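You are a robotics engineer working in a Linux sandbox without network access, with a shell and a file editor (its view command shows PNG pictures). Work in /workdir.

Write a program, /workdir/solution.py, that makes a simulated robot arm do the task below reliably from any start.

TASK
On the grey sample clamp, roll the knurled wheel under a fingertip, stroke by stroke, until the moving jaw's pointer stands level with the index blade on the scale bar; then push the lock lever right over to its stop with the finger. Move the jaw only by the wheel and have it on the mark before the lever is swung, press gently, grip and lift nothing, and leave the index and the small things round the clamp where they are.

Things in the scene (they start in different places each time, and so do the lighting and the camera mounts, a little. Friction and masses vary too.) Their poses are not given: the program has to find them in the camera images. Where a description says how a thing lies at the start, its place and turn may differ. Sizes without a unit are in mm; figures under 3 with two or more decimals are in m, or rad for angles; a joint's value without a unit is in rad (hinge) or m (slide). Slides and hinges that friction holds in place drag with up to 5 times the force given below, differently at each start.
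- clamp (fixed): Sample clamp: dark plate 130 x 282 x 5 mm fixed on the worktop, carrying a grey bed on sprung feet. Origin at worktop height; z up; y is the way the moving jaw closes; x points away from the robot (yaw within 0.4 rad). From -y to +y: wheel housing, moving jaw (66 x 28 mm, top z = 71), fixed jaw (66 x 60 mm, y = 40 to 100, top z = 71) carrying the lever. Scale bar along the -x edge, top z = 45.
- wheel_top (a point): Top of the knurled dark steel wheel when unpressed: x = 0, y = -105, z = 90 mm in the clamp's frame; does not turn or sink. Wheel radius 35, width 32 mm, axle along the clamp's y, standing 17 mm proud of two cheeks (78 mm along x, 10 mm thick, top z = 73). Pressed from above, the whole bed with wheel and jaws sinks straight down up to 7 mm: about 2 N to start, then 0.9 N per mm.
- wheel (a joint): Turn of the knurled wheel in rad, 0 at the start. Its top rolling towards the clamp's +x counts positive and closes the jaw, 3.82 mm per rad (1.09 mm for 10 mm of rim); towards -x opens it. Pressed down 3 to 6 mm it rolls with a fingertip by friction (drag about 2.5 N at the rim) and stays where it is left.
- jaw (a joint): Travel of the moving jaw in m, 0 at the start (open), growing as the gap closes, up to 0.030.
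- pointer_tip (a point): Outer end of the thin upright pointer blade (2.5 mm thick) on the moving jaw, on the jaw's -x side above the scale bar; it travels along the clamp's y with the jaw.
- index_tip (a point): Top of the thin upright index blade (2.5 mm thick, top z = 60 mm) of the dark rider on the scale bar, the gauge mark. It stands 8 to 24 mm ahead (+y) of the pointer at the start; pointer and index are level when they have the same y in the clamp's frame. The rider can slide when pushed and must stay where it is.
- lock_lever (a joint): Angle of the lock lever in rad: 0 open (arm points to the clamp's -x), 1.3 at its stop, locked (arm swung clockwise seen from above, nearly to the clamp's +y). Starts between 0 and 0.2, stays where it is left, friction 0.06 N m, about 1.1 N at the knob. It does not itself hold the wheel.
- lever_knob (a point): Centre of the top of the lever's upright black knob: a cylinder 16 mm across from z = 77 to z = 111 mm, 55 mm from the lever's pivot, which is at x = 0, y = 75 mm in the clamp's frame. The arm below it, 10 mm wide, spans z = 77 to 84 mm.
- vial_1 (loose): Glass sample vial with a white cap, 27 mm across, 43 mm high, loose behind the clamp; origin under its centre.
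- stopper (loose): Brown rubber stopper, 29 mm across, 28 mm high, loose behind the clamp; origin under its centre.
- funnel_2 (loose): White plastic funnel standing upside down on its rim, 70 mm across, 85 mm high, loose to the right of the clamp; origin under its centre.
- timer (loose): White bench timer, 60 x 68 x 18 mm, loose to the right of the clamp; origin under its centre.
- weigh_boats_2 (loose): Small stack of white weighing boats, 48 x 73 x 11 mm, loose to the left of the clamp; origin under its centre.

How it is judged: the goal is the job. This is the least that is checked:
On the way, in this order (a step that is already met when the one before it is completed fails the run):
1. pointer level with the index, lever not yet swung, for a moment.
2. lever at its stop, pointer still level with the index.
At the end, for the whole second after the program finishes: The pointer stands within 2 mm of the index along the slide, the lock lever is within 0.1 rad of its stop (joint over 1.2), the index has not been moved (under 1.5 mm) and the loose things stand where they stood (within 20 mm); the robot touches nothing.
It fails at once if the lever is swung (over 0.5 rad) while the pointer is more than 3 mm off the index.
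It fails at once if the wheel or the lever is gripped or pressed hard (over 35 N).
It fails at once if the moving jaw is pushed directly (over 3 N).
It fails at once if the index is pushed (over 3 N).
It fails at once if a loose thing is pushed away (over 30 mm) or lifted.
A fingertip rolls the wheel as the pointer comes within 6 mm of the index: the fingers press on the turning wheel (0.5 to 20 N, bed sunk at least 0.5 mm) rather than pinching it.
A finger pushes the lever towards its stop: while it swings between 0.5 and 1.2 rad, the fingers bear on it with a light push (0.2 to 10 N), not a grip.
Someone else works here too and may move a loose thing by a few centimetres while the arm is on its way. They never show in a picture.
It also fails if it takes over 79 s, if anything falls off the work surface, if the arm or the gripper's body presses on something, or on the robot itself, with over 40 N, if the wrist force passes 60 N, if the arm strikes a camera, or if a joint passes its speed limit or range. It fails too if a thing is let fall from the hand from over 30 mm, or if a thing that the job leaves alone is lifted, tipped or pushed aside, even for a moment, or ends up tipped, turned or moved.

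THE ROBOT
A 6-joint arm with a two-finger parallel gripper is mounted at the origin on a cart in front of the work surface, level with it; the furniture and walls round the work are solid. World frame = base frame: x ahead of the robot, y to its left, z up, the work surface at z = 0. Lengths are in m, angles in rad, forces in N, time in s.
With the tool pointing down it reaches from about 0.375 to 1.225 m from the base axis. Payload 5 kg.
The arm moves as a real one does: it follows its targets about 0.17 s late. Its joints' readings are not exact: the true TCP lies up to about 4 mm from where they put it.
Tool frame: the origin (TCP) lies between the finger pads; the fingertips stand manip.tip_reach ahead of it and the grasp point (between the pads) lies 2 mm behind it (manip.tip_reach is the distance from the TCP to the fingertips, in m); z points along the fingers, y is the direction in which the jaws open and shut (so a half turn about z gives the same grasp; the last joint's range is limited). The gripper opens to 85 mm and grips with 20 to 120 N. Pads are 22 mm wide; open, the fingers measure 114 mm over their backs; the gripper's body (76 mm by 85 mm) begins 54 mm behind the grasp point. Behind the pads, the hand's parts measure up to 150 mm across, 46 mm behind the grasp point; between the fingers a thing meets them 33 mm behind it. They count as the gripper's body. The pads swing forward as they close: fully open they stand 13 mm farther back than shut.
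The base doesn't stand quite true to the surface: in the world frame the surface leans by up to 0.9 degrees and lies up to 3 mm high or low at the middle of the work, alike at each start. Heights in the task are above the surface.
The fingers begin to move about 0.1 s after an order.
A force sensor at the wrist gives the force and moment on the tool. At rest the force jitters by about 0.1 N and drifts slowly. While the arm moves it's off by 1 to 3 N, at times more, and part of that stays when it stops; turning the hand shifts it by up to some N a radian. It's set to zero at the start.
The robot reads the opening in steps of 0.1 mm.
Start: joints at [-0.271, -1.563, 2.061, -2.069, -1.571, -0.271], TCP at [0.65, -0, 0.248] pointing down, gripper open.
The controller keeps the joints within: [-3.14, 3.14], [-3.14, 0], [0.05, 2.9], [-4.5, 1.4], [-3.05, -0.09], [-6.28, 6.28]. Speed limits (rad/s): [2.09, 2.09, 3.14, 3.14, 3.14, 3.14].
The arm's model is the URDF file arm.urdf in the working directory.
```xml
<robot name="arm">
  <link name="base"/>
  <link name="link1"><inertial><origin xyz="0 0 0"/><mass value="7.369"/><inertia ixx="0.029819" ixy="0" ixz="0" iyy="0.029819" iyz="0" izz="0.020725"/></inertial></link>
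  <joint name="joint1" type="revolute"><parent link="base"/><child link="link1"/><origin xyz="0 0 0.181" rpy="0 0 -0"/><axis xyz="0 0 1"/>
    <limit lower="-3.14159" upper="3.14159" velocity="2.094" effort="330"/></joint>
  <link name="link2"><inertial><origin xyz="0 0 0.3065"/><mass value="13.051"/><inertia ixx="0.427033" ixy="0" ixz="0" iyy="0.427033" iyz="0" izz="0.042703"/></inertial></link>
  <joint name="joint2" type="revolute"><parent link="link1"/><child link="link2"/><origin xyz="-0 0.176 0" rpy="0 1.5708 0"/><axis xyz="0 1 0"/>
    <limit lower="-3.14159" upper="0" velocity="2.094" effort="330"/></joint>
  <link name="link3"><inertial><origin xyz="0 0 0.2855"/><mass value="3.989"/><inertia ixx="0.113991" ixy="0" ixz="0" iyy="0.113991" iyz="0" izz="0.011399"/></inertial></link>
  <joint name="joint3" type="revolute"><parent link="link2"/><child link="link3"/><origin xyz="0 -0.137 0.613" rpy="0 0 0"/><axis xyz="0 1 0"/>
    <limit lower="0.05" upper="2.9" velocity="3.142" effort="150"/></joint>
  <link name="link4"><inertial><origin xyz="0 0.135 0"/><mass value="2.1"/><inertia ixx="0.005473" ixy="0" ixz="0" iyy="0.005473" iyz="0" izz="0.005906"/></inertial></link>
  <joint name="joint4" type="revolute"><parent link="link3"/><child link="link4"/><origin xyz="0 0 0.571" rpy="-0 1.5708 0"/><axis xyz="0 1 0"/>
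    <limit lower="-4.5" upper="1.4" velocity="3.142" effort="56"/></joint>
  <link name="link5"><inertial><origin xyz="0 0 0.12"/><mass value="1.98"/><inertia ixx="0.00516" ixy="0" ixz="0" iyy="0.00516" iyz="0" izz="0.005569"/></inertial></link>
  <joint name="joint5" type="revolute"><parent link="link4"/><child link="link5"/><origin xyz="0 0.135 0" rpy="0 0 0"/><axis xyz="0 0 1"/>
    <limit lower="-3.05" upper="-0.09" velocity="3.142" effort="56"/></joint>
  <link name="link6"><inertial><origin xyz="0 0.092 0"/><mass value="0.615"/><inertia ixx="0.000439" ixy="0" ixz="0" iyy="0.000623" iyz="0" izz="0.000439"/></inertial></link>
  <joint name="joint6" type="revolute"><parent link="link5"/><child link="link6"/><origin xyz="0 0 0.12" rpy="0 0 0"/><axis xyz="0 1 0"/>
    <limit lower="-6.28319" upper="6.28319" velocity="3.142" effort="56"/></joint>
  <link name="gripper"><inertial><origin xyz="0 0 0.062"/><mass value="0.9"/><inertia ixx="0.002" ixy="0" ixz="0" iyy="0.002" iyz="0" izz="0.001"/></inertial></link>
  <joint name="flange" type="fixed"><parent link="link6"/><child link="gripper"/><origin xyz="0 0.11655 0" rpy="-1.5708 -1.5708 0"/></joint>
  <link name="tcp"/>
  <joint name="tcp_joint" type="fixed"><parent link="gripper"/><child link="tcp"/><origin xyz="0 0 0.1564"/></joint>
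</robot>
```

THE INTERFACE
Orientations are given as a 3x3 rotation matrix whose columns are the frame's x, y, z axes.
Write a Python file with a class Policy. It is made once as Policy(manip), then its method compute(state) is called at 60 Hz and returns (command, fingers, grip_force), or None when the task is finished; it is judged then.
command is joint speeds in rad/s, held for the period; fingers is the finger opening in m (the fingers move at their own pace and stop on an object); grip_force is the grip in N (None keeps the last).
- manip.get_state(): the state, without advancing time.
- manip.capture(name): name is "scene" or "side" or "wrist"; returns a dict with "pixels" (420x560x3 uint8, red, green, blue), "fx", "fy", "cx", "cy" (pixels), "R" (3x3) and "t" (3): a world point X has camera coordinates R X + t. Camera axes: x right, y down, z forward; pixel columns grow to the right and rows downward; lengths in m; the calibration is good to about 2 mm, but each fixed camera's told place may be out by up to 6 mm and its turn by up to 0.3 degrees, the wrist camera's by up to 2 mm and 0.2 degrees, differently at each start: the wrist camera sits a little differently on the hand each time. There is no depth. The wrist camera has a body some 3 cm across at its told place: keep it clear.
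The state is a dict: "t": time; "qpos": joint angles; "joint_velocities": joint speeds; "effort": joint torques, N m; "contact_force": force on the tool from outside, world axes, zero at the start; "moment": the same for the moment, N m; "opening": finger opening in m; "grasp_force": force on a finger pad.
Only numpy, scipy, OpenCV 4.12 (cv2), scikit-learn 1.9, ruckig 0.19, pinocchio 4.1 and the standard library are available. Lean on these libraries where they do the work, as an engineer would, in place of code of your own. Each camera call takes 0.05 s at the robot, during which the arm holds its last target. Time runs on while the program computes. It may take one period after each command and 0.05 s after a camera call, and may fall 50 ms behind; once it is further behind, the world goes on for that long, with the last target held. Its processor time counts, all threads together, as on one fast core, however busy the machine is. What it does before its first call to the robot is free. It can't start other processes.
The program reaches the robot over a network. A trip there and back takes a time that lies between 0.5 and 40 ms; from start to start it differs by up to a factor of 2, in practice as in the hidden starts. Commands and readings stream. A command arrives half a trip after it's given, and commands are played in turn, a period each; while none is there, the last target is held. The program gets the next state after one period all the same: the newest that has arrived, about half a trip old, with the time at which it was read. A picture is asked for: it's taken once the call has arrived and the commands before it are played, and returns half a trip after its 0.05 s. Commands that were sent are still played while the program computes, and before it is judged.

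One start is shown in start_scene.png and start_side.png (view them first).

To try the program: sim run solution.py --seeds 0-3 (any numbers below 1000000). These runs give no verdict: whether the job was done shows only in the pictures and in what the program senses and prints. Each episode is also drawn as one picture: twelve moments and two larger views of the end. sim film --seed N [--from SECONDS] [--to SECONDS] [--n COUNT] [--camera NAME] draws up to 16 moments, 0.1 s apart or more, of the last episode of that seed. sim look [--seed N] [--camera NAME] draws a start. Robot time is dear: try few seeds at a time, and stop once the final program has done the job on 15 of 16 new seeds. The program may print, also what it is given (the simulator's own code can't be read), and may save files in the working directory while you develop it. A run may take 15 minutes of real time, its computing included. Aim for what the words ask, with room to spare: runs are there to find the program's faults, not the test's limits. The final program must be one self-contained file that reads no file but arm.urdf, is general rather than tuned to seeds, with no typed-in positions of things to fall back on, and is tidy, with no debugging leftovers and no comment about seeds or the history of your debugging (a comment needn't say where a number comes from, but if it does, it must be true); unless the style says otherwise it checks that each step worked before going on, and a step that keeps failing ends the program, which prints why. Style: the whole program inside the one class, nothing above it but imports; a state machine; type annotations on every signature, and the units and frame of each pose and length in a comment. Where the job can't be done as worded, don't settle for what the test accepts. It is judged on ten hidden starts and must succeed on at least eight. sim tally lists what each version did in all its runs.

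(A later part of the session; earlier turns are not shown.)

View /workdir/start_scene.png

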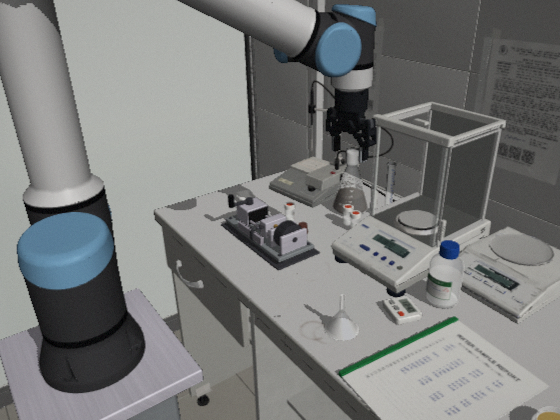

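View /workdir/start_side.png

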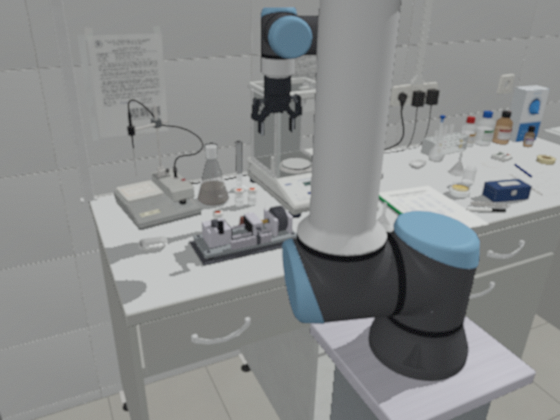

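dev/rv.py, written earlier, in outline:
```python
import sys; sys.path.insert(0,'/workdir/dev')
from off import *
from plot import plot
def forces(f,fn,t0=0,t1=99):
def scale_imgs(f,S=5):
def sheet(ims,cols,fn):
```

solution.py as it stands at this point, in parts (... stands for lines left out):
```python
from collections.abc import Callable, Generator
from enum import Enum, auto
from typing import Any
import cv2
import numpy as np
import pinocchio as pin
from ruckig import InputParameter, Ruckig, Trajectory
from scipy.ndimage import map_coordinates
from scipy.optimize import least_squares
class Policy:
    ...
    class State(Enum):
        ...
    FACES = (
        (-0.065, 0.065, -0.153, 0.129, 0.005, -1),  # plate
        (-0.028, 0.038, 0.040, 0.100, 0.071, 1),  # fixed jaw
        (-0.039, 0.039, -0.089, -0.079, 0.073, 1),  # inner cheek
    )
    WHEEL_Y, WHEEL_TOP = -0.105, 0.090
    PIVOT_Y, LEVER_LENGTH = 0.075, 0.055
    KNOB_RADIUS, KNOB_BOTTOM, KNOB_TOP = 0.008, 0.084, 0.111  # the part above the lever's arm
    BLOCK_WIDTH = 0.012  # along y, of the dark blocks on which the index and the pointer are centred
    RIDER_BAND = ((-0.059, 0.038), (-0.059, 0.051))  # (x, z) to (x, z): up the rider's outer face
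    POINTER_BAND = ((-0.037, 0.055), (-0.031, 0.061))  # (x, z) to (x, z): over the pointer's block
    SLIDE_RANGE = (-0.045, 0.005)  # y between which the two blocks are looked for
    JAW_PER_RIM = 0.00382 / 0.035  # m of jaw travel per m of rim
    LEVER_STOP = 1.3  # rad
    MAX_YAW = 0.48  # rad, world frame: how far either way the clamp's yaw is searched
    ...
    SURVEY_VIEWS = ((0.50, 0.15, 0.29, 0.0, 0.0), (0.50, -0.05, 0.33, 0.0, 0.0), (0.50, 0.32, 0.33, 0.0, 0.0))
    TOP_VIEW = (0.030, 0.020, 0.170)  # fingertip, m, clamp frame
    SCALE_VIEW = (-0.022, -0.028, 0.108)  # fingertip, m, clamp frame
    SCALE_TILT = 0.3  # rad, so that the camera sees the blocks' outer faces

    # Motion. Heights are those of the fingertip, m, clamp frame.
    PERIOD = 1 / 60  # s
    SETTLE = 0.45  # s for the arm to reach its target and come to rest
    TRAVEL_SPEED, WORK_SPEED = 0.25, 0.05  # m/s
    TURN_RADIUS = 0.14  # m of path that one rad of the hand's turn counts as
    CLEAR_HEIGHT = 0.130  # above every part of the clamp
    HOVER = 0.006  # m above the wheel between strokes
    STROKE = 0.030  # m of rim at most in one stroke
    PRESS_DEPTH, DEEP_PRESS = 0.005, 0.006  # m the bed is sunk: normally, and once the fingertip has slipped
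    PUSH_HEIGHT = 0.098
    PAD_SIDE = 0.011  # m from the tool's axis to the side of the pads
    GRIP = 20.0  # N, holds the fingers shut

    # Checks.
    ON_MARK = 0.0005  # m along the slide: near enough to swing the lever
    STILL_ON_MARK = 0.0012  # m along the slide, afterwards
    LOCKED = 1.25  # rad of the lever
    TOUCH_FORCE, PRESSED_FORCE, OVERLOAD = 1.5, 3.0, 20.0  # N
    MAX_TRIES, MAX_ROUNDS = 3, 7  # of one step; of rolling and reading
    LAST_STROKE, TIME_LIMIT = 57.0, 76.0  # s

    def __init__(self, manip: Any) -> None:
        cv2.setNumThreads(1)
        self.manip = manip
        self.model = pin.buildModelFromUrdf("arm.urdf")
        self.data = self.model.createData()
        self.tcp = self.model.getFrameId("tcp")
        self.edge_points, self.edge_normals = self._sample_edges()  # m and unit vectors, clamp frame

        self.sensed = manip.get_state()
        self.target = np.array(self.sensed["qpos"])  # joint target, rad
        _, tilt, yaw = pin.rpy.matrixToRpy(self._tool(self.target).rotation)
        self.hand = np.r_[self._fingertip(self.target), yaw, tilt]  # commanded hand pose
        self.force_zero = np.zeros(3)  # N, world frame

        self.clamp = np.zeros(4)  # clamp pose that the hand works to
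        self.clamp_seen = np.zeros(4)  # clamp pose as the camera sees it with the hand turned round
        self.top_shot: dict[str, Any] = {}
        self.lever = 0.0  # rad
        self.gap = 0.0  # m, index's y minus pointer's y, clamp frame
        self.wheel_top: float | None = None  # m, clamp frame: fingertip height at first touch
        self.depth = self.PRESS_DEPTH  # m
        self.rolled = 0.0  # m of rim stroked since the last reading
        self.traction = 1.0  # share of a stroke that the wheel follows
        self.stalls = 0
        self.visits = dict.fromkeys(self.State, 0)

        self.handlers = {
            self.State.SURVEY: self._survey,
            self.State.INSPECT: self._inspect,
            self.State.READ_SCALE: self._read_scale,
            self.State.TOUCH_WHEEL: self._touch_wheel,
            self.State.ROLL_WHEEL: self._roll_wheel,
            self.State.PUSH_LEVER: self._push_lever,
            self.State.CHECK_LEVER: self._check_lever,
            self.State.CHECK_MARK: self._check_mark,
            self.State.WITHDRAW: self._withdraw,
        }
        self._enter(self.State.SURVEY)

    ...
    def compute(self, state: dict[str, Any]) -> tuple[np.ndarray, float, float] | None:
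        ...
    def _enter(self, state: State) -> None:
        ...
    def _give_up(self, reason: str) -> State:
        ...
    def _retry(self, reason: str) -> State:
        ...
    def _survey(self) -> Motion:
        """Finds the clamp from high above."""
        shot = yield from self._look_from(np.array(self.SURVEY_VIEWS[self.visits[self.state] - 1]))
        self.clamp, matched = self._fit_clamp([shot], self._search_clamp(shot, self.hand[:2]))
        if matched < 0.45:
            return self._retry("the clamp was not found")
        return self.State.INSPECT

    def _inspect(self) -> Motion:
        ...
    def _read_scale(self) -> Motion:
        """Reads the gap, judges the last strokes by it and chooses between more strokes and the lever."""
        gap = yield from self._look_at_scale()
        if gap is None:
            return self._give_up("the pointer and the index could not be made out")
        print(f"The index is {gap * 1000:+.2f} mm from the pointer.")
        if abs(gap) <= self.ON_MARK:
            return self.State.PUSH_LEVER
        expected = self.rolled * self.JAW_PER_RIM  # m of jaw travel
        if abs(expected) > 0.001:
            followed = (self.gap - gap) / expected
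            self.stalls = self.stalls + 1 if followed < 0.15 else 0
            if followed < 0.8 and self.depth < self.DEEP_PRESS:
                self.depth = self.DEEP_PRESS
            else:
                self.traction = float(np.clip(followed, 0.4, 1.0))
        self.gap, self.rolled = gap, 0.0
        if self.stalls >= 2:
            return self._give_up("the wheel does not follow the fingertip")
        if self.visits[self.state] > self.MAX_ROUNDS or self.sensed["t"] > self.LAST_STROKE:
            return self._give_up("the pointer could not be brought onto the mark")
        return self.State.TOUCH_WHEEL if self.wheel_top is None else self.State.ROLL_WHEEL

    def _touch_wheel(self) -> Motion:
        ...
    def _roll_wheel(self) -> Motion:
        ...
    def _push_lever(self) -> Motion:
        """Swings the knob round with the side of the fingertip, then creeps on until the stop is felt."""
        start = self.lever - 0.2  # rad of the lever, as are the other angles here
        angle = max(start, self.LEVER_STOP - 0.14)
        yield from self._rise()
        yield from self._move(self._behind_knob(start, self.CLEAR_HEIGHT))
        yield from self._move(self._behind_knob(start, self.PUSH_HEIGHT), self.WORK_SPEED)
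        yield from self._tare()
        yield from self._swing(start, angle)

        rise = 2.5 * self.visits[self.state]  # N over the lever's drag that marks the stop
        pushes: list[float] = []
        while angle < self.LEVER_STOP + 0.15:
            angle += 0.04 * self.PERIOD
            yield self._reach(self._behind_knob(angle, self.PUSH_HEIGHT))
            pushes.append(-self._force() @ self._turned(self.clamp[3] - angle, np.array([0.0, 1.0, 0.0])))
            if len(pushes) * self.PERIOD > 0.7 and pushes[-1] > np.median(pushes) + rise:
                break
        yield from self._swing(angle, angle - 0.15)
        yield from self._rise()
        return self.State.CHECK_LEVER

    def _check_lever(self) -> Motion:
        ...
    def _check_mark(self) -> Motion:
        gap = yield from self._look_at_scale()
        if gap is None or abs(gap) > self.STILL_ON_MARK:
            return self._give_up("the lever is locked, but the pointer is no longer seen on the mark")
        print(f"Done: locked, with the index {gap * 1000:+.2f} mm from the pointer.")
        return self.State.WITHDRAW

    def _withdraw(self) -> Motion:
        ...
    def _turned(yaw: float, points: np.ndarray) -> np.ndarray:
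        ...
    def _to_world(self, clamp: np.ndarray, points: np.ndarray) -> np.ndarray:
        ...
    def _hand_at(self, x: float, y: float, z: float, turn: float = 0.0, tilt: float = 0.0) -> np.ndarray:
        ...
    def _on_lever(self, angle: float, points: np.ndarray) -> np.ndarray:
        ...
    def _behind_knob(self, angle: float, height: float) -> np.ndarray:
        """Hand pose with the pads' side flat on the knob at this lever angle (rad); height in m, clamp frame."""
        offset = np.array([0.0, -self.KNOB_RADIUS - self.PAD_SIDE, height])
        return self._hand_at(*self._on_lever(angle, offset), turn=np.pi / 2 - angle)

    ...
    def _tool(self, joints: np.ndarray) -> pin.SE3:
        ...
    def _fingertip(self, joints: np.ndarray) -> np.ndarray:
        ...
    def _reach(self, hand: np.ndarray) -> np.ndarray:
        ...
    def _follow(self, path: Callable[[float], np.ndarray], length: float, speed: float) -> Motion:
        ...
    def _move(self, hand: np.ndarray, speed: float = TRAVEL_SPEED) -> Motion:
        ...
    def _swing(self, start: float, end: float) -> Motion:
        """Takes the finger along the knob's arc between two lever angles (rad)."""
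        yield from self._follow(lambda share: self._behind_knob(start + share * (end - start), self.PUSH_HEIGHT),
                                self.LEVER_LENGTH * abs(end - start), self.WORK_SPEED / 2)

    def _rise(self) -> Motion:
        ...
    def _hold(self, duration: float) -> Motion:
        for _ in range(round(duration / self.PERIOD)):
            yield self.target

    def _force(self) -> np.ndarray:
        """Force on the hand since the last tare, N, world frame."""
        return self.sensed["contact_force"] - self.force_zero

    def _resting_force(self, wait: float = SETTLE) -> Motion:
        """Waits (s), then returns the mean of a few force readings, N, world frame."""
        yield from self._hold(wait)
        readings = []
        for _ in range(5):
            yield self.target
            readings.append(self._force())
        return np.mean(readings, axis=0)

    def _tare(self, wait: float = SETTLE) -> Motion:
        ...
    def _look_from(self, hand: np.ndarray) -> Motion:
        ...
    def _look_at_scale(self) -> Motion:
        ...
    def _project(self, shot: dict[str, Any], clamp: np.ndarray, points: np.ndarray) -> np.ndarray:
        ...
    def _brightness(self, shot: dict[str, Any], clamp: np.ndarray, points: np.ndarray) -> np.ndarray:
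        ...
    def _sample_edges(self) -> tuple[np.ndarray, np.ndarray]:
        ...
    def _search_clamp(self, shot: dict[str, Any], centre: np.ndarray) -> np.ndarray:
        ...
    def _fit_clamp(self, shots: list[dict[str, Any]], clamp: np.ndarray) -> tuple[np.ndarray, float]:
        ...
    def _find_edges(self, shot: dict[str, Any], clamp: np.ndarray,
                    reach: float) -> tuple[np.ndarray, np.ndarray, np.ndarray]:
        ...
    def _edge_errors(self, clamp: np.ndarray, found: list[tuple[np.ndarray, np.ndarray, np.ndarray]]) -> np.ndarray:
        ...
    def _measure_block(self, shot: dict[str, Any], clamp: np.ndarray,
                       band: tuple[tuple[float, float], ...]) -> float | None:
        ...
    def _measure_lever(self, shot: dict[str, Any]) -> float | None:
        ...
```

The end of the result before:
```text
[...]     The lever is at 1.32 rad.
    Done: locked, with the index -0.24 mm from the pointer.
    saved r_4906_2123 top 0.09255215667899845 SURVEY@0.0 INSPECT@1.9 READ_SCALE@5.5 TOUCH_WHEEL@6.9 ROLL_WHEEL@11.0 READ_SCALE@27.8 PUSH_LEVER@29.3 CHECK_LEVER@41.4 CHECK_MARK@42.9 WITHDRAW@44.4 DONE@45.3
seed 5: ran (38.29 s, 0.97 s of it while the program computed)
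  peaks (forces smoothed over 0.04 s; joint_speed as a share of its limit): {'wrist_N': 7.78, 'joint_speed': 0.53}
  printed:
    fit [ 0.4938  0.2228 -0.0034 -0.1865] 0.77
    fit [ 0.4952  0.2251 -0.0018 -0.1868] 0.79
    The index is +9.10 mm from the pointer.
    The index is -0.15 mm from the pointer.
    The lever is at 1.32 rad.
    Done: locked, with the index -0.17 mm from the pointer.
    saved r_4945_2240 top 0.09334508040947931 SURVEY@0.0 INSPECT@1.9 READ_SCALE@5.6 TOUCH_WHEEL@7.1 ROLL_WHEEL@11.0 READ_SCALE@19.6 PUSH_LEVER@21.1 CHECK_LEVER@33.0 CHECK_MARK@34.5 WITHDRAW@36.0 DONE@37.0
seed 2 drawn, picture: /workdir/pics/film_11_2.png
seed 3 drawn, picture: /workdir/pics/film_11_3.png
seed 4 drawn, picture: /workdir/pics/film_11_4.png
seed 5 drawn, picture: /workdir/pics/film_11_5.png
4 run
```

```bash
cd /workdir && python3 - <<'E'
import sys,glob,os; sys.path.insert(0,'/workdir/dev')
from rv import *
fs=[os.path.basename(f)[:-4] for f in sorted(glob.glob('dev/data/r_*'),key=os.path.getmtime)]
sheet(sum([scale_imgs(f)[:2] for f in fs],[]),4,'dev/v.png')
o=[]
for f in fs:
    t,th,F=lever(f); plot(t,[(f+' tang(r) radial(g) z(b) norm(k)',F)],'dev/f.png',H=300); o.append(cv2.imread('dev/f.png')); print(th.max() if 0 else th[len(th)//2:].max())
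cv2.imwrite('dev/f.png',np.vstack(o))
E
sim film --seed 2 --from 33.5 --to 39.5 --n 4 --camera side
```

View /workdir/dev/v.png

View /workdir/dev/f.png

```text
1.3466666666666463
1.3433333333333133
1.348666666666646
1.34199999999998
picture: /workdir/pics/part_1_2.png
```

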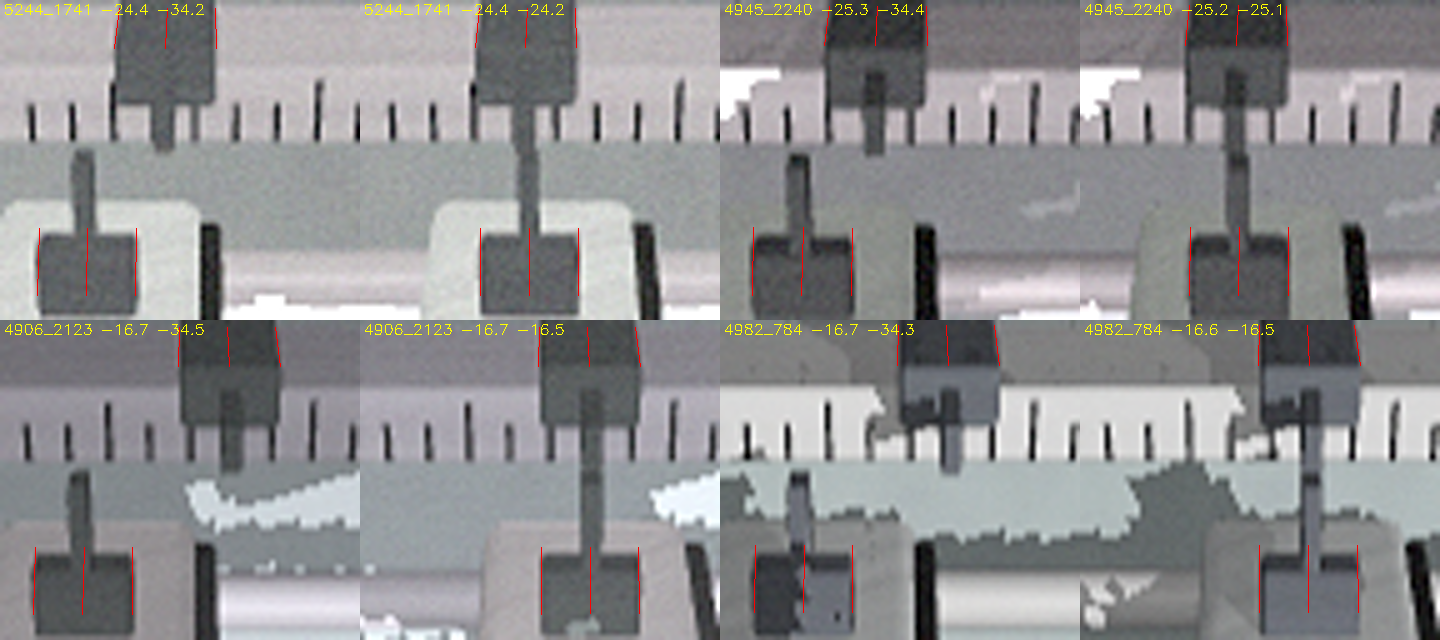

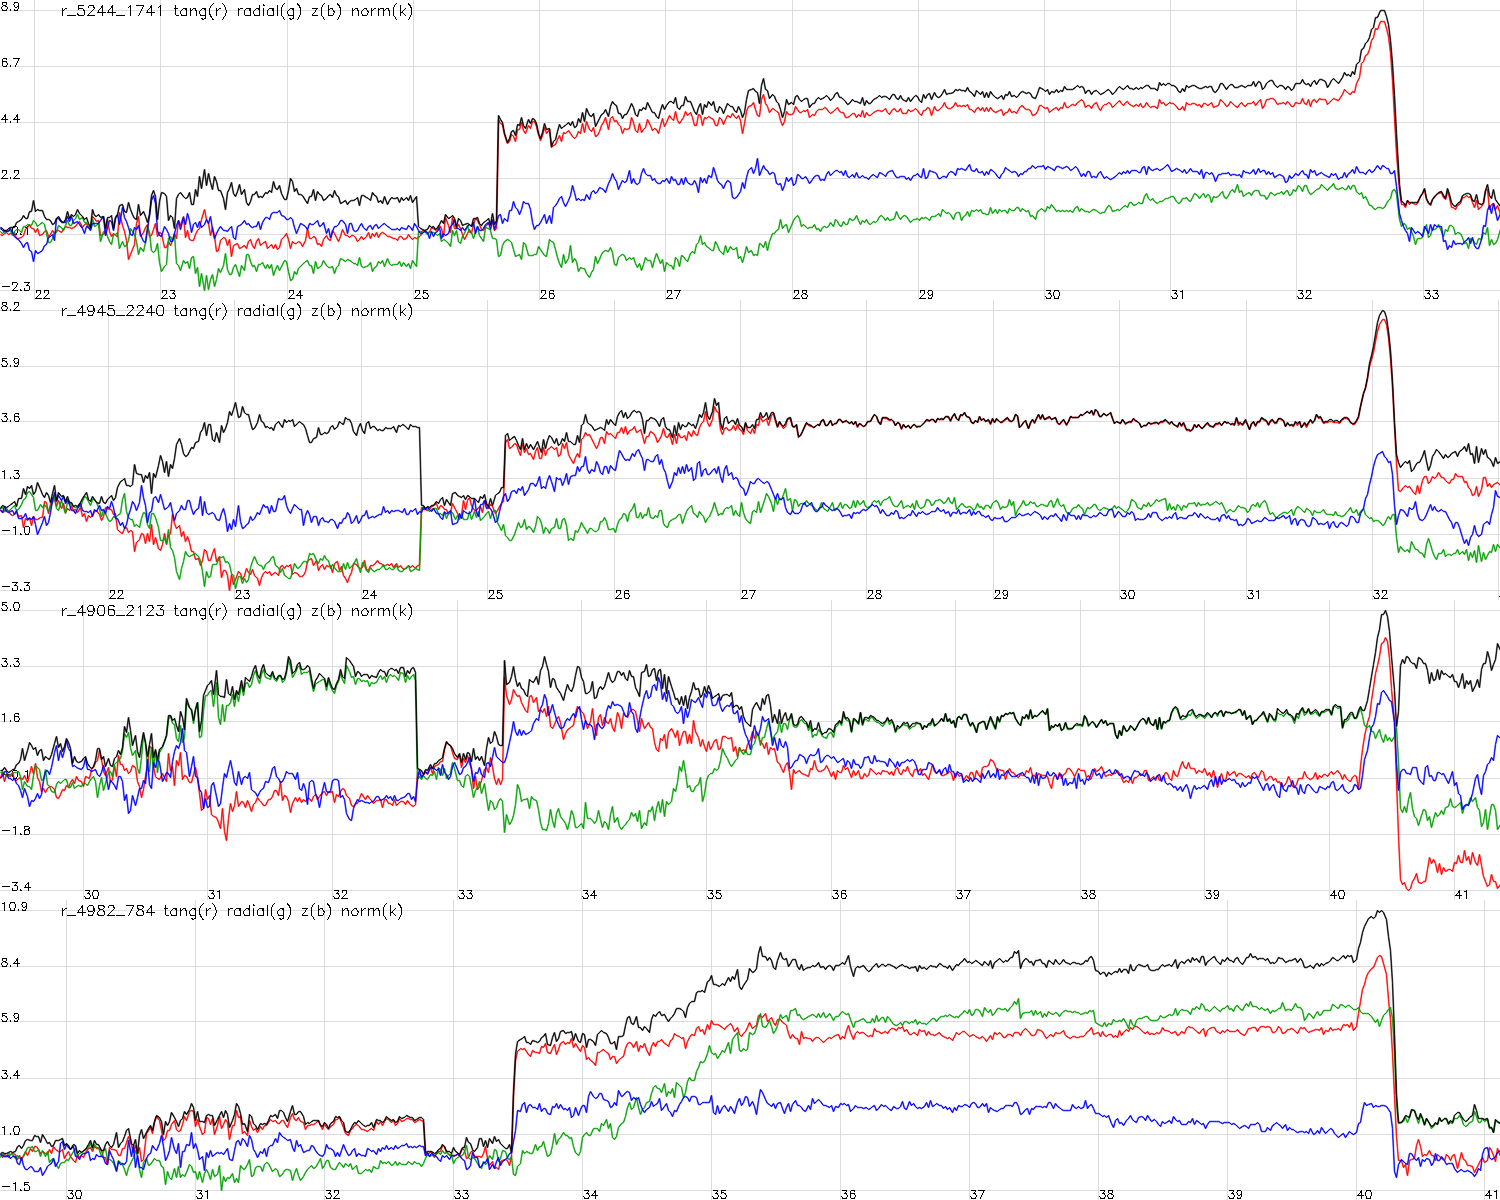

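```bash
cd /workdir && python3 - <<'E'
s=open('solution.py').read()
def rep(a,b):
    global s
    assert s.count(a)==1,(s.count(a),a); s=s.replace(a,b)
rep("""        self.gap = 0.0  # m, index""","""        self.give = 0.0  # m that the finger has yielded outwards along the lever
        self.gap = 0.0  # m, index""")
rep("offset = np.array([0.0, -self.KNOB_RADIUS","offset = np.array([-self.give, -self.KNOB_RADIUS")
rep('''        yield from self._follow(lambda share: self._behind_knob(start + share * (end - start), self.PUSH_HEIGHT),
                                self.LEVER_LENGTH * abs(end - start), self.WORK_SPEED / 2)
''','''        yield from self._follow(lambda share: self._bear_on_knob(start + share * (end - start)),
                                self.LEVER_LENGTH * abs(end - start), self.SWING_SPEED)

    def _bear_on_knob(self, angle: float) -> np.ndarray:
        """One period's hand pose at this lever angle (rad), yielding a little to force along the lever."""
        outward = -self._lever_force(angle)[0]
        excess = outward - np.clip(outward, -1.0, 1.0)  # N
        self.give = float(np.clip(self.give + self.YIELD_RATE * excess * self.PERIOD, -0.0015, 0.0015))
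        return self._behind_knob(angle, self.PUSH_HEIGHT)
''')
rep('''    def _resting_force(''','''    def _lever_force(self, angle: float) -> np.ndarray:
        """Force on the hand, N, in the axes of the lever at this angle (rad): x to the pivot, y to the stop."""
        return self._turned(angle - self.clamp[3], self._force())

    def _resting_force(''')
rep('''            yield self._reach(self._behind_knob(angle, self.PUSH_HEIGHT))
            pushes.append(-self._force() @ self._turned(self.clamp[3] - angle, np.array([0.0, 1.0, 0.0])))
''','''            yield self._reach(self._bear_on_knob(angle))
            pushes.append(-self._lever_force(angle)[1])
''')
rep("angle = max(start, self.LEVER_STOP - 0.14)\n","angle = max(start, self.LEVER_STOP - 0.12)\n        self.give = 0.0\n")
rep("    TRAVEL_SPEED, WORK_SPEED = 0.25, 0.05  # m/s\n","    TRAVEL_SPEED, WORK_SPEED, SWING_SPEED = 0.25, 0.05, 0.02  # m/s\n    YIELD_RATE = 0.0003  # m/s per N along the lever\n")
rep("if matched < 0.45:","if matched < 0.55:")
rep("LAST_STROKE, TIME_LIMIT = 57.0, 76.0","LAST_STROKE, TIME_LIMIT = 55.0, 76.0")
rep('''        if abs(gap) <= self.ON_MARK:
            return self.State.PUSH_LEVER
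''','''        last_round = self.visits[self.state] >= self.MAX_ROUNDS or self.sensed["t"] > self.LAST_STROKE
        if abs(gap) <= (self.NEAR_MARK if last_round else self.ON_MARK):
            return self.State.PUSH_LEVER
        if last_round:
            return self._give_up("the pointer could not be brought onto the mark")
''')
rep('''        if self.visits[self.state] > self.MAX_ROUNDS or self.sensed["t"] > self.LAST_STROKE:
            return self._give_up("the pointer could not be brought onto the mark")
''','')
rep('''    ON_MARK = 0.0005  # m along the slide: near enough to swing the lever
    STILL_ON_MARK = 0.0012  # m along the slide, afterwards
''','''    ON_MARK = 0.0005  # m along the slide: the gap aimed for
    NEAR_MARK = 0.0012  # m along the slide: the most that is accepted
''')
rep("self.STILL_ON_MARK","self.NEAR_MARK")
open('solution.py','w').write(s)
E
cat solution.py dev/wrap.py > dev/t.py
cat dev/t.py > dev/t2.py; cat >> dev/t2.py <<'E'
_Q=Policy
class Policy(_Q):
    def __init__(s,m):
        super().__init__(m); s.traction=0.85
    def _fit_clamp(s,sh,c):
        r=super()._fit_clamp(sh,c)
        return (r[0],0.) if s.state.name=='SURVEY' and s.visits[s.state]<3 else r
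    def _push_lever(s):
        s.LEVER_STOP=1.3 if s.visits[s.state]>1 else 0.9
        r=yield from super()._push_lever()
        s.LEVER_STOP=1.3
        return r
E
sim run dev/t.py --seeds 2; sim run dev/t2.py --seeds 3
python3 - <<'E'
import sys,glob,os; sys.path.insert(0,'/workdir/dev')
from rv import *
fs=[os.path.basename(f)[:-4] for f in sorted(glob.glob('dev/data/r_*'),key=os.path.getmtime)][-2:]
o=[]
for f in fs:
    t,th,F=lever(f); plot(t,[(f+' tang(r) radial(g) z(b) norm(k)',F)],'dev/f.png',H=300); o.append(cv2.imread('dev/f.png'))
cv2.imwrite('dev/f.png',np.vstack(o))
E
```

View /workdir/dev/f.png

```text
seed 2: ran (47.66 s, 1.0 s of it while the program computed)
  peaks (forces smoothed over 0.04 s; joint_speed as a share of its limit): {'wrist_N': 8.41, 'joint_speed': 0.59}
  printed:
    fit [ 0.495   0.0775 -0.0019 -0.3328] 0.74
    fit [ 0.5015  0.0794 -0.0016 -0.3321] 0.77
    The index is +17.64 mm from the pointer.
    The index is -0.11 mm from the pointer.
    The lever is at 1.32 rad.
    Done: locked, with the index +0.18 mm from the pointer.
    saved r_4982_784 top 0.0918759968413386 SURVEY@0.0 INSPECT@1.9 READ_SCALE@5.5 TOUCH_WHEEL@7.0 ROLL_WHEEL@11.1 READ_SCALE@28.0 PUSH_LEVER@29.4 CHECK_LEVER@41.4 CHECK_MARK@42.9 WITHDRAW@45.4 DONE@46.4
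seed 2 drawn, picture: /workdir/pics/film_12_2.png
1 run
seed 3: ran (64.6 s, 2.67 s of it while the program computed)
  peaks (forces smoothed over 0.04 s; joint_speed as a share of its limit): {'wrist_N': 9.94, 'joint_speed': 0.6}
  printed:
    fit [ 5.224e-01  1.741e-01 -1.000e-04  3.700e-02] 0.78
    fit [ 0.521   0.1745 -0.0026  0.037 ] 0.69
    fit [ 0.5234  0.1736 -0.      0.0361] 0.74
    fit [ 0.5266  0.1741 -0.0015  0.0367] 0.7
    The index is +9.80 mm from the pointer.
    The index is -1.89 mm from the pointer.
    The index is -0.05 mm from the pointer.
    The lever is at 1.05 rad.
    The lever is at 1.33 rad.
    Done: locked, with the index -0.08 mm from the pointer.
    saved r_5250_1738 top 0.09080751083149 SURVEY@0.0 SURVEY@1.9 SURVEY@4.7 INSPECT@8.2 READ_SCALE@11.8 TOUCH_WHEEL@13.3 ROLL_WHEEL@17.6 READ_SCALE@28.8 ROLL_WHEEL@30.3 READ_SCALE@34.0 PUSH_LEVER@35.4 CHECK_LEVER@49.2 PUSH_LEVER@50.7 CHECK_LEVER@59.3 CHECK_MARK@60.8 WITHDRAW@62.3 DONE@63.3
seed 3 drawn, picture: /workdir/pics/film_13_3.png
1 run
```

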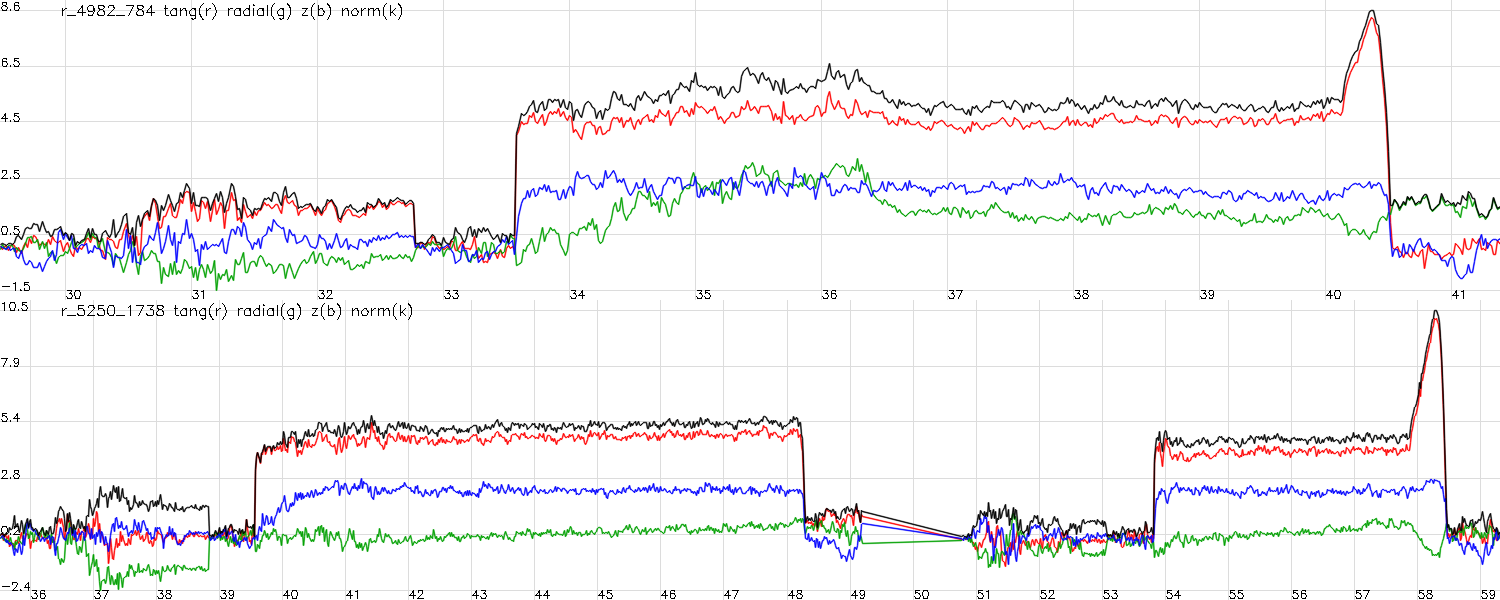

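```bash
cd /workdir && cat >> dev/rv.py <<'E'
def scores(c,q,band):
    x,z=np.linspace(*band,12).T[...,None]; cen=np.arange(*P.SLIDE_RANGE,.00005); pts=np.stack(np.broadcast_arrays(x,cen,z),-1); st=[]
    for side in (-1,1):
        o,i=(P._brightness(c,q,pts+[0,side*(.006+d),0]) for d in (.0007,-.0007)); st.append(np.nan_to_num(o-i).clip(0))
    sc=np.sort(np.sqrt(st[0]*st[1]),0)[6:].mean(0); near=abs(cen-cen[sc.argmax()])<.0015
    return f'{cen[sc.argmax()]*1e3:6.1f} {sc.max():.2f} 2nd {cen[~near][sc[~near].argmax()]*1e3:6.1f} {sc[~near].max()/sc.max():.2f}'
def report(f):
    sh,L,p,ps=load(f); sh=[prep(c) for c in sh]; top=[c for c in sh if c['state']=='INSPECT'][-1]
    for c in sh:
        if c['state'] in('READ_SCALE','CHECK_MARK'):
            q,m=P._fit_clamp([top,c],ps); print(f,(q-ps)*1e3,round(m,2),'|',scores(c,q,P.RIDER_BAND),'|',scores(c,q,P.POINTER_BAND))
E
python3 - <<'E'
import sys,glob,os; sys.path.insert(0,'/workdir/dev')
from rv import *
for f in sorted(glob.glob('dev/data/r_*'),key=os.path.getmtime): report(os.path.basename(f)[:-4])
sheet(scale_imgs('r_4982_784',9),2,'dev/v.png')
E
```

View /workdir/dev/v.png

```text
r_5244_1741 [-0.1695  0.2596  0.4397  0.0603] 0.58 |  -24.3 0.64 2nd    3.5 0.05 |  -34.1 0.73 2nd  -23.3 0.41
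r_5244_1741 [-0.1825  0.343   0.4269 -0.1319] 0.58 |  -24.4 0.65 2nd    4.4 0.05 |  -24.3 0.75 2nd  -14.8 0.20
r_5244_1741 [-0.1339  0.1904  0.2335 -0.2531] 0.58 |  -24.2 0.63 2nd    4.3 0.06 |  -24.2 0.74 2nd  -14.4 0.28
r_4945_2240 [ 0.0685 -0.0402  0.1129 -0.8692] 0.66 |  -25.2 0.77 2nd  -29.1 0.09 |  -34.4 0.71 2nd  -23.8 0.59
r_4945_2240 [ 0.0667 -0.0674  0.0406 -0.7115] 0.66 |  -25.1 0.73 2nd  -27.7 0.08 |  -25.2 0.69 2nd  -15.5 0.44
r_4945_2240 [ 0.0496  0.0374  0.2558 -0.7083] 0.66 |  -25.2 0.77 2nd  -27.7 0.08 |  -25.3 0.71 2nd  -14.7 0.29
r_4906_2123 [-0.012  -0.0789 -0.1095 -0.2318] 0.63 |  -16.8 0.55 2nd  -29.7 0.05 |  -34.6 0.63 2nd  -23.9 0.48
r_4906_2123 [-0.0148 -0.07   -0.2183 -0.2472] 0.63 |  -17.0 0.56 2nd  -19.4 0.04 |  -16.3 0.61 2nd   -7.3 0.23
r_4906_2123 [-0.0037 -0.045  -0.1994 -0.1358] 0.62 |  -16.9 0.55 2nd  -27.4 0.06 |  -16.3 0.61 2nd   -8.7 0.18
r_4982_784 [-0.1598 -0.0596  0.0889 -0.2022] 0.61 |  -16.8 0.75 2nd  -27.4 0.14 |  -34.4 0.55 2nd  -23.3 0.44
r_4982_784 [-0.157  -0.0535  0.0372 -0.3211] 0.61 |  -16.8 0.75 2nd  -27.5 0.10 |  -16.6 0.51 2nd   -8.6 0.61
r_4982_784 [-0.138  -0.1334 -0.0714 -0.5754] 0.61 |  -16.8 0.76 2nd  -27.4 0.12 |  -16.5 0.51 2nd   -8.6 0.75
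r_4982_784 [-0.1583 -0.0865  0.1032 -0.8752] 0.62 |  -16.7 0.71 2nd  -26.5 0.10 |  -16.9 0.51 2nd   -6.7 0.31
r_5250_1738 [-0.1935  0.3456  0.3242  0.0071] 0.56 |  -24.4 0.63 2nd    3.8 0.04 |  -34.3 0.74 2nd  -23.1 0.47
r_5250_1738 [-0.1799  0.3302  0.2316 -0.0303] 0.57 |  -24.3 0.63 2nd    4.0 0.05 |  -22.1 0.76 2nd  -12.9 0.33
r_5250_1738 [-0.1822  0.3574  0.214  -0.13  ] 0.57 |  -24.3 0.62 2nd    3.6 0.04 |  -24.0 0.73 2nd  -14.4 0.26
r_5250_1738 [-0.1482  0.2589  0.1526 -0.3544] 0.57 |  -24.4 0.64 2nd    4.5 0.05 |  -23.9 0.75 2nd   -4.8 0.19
```

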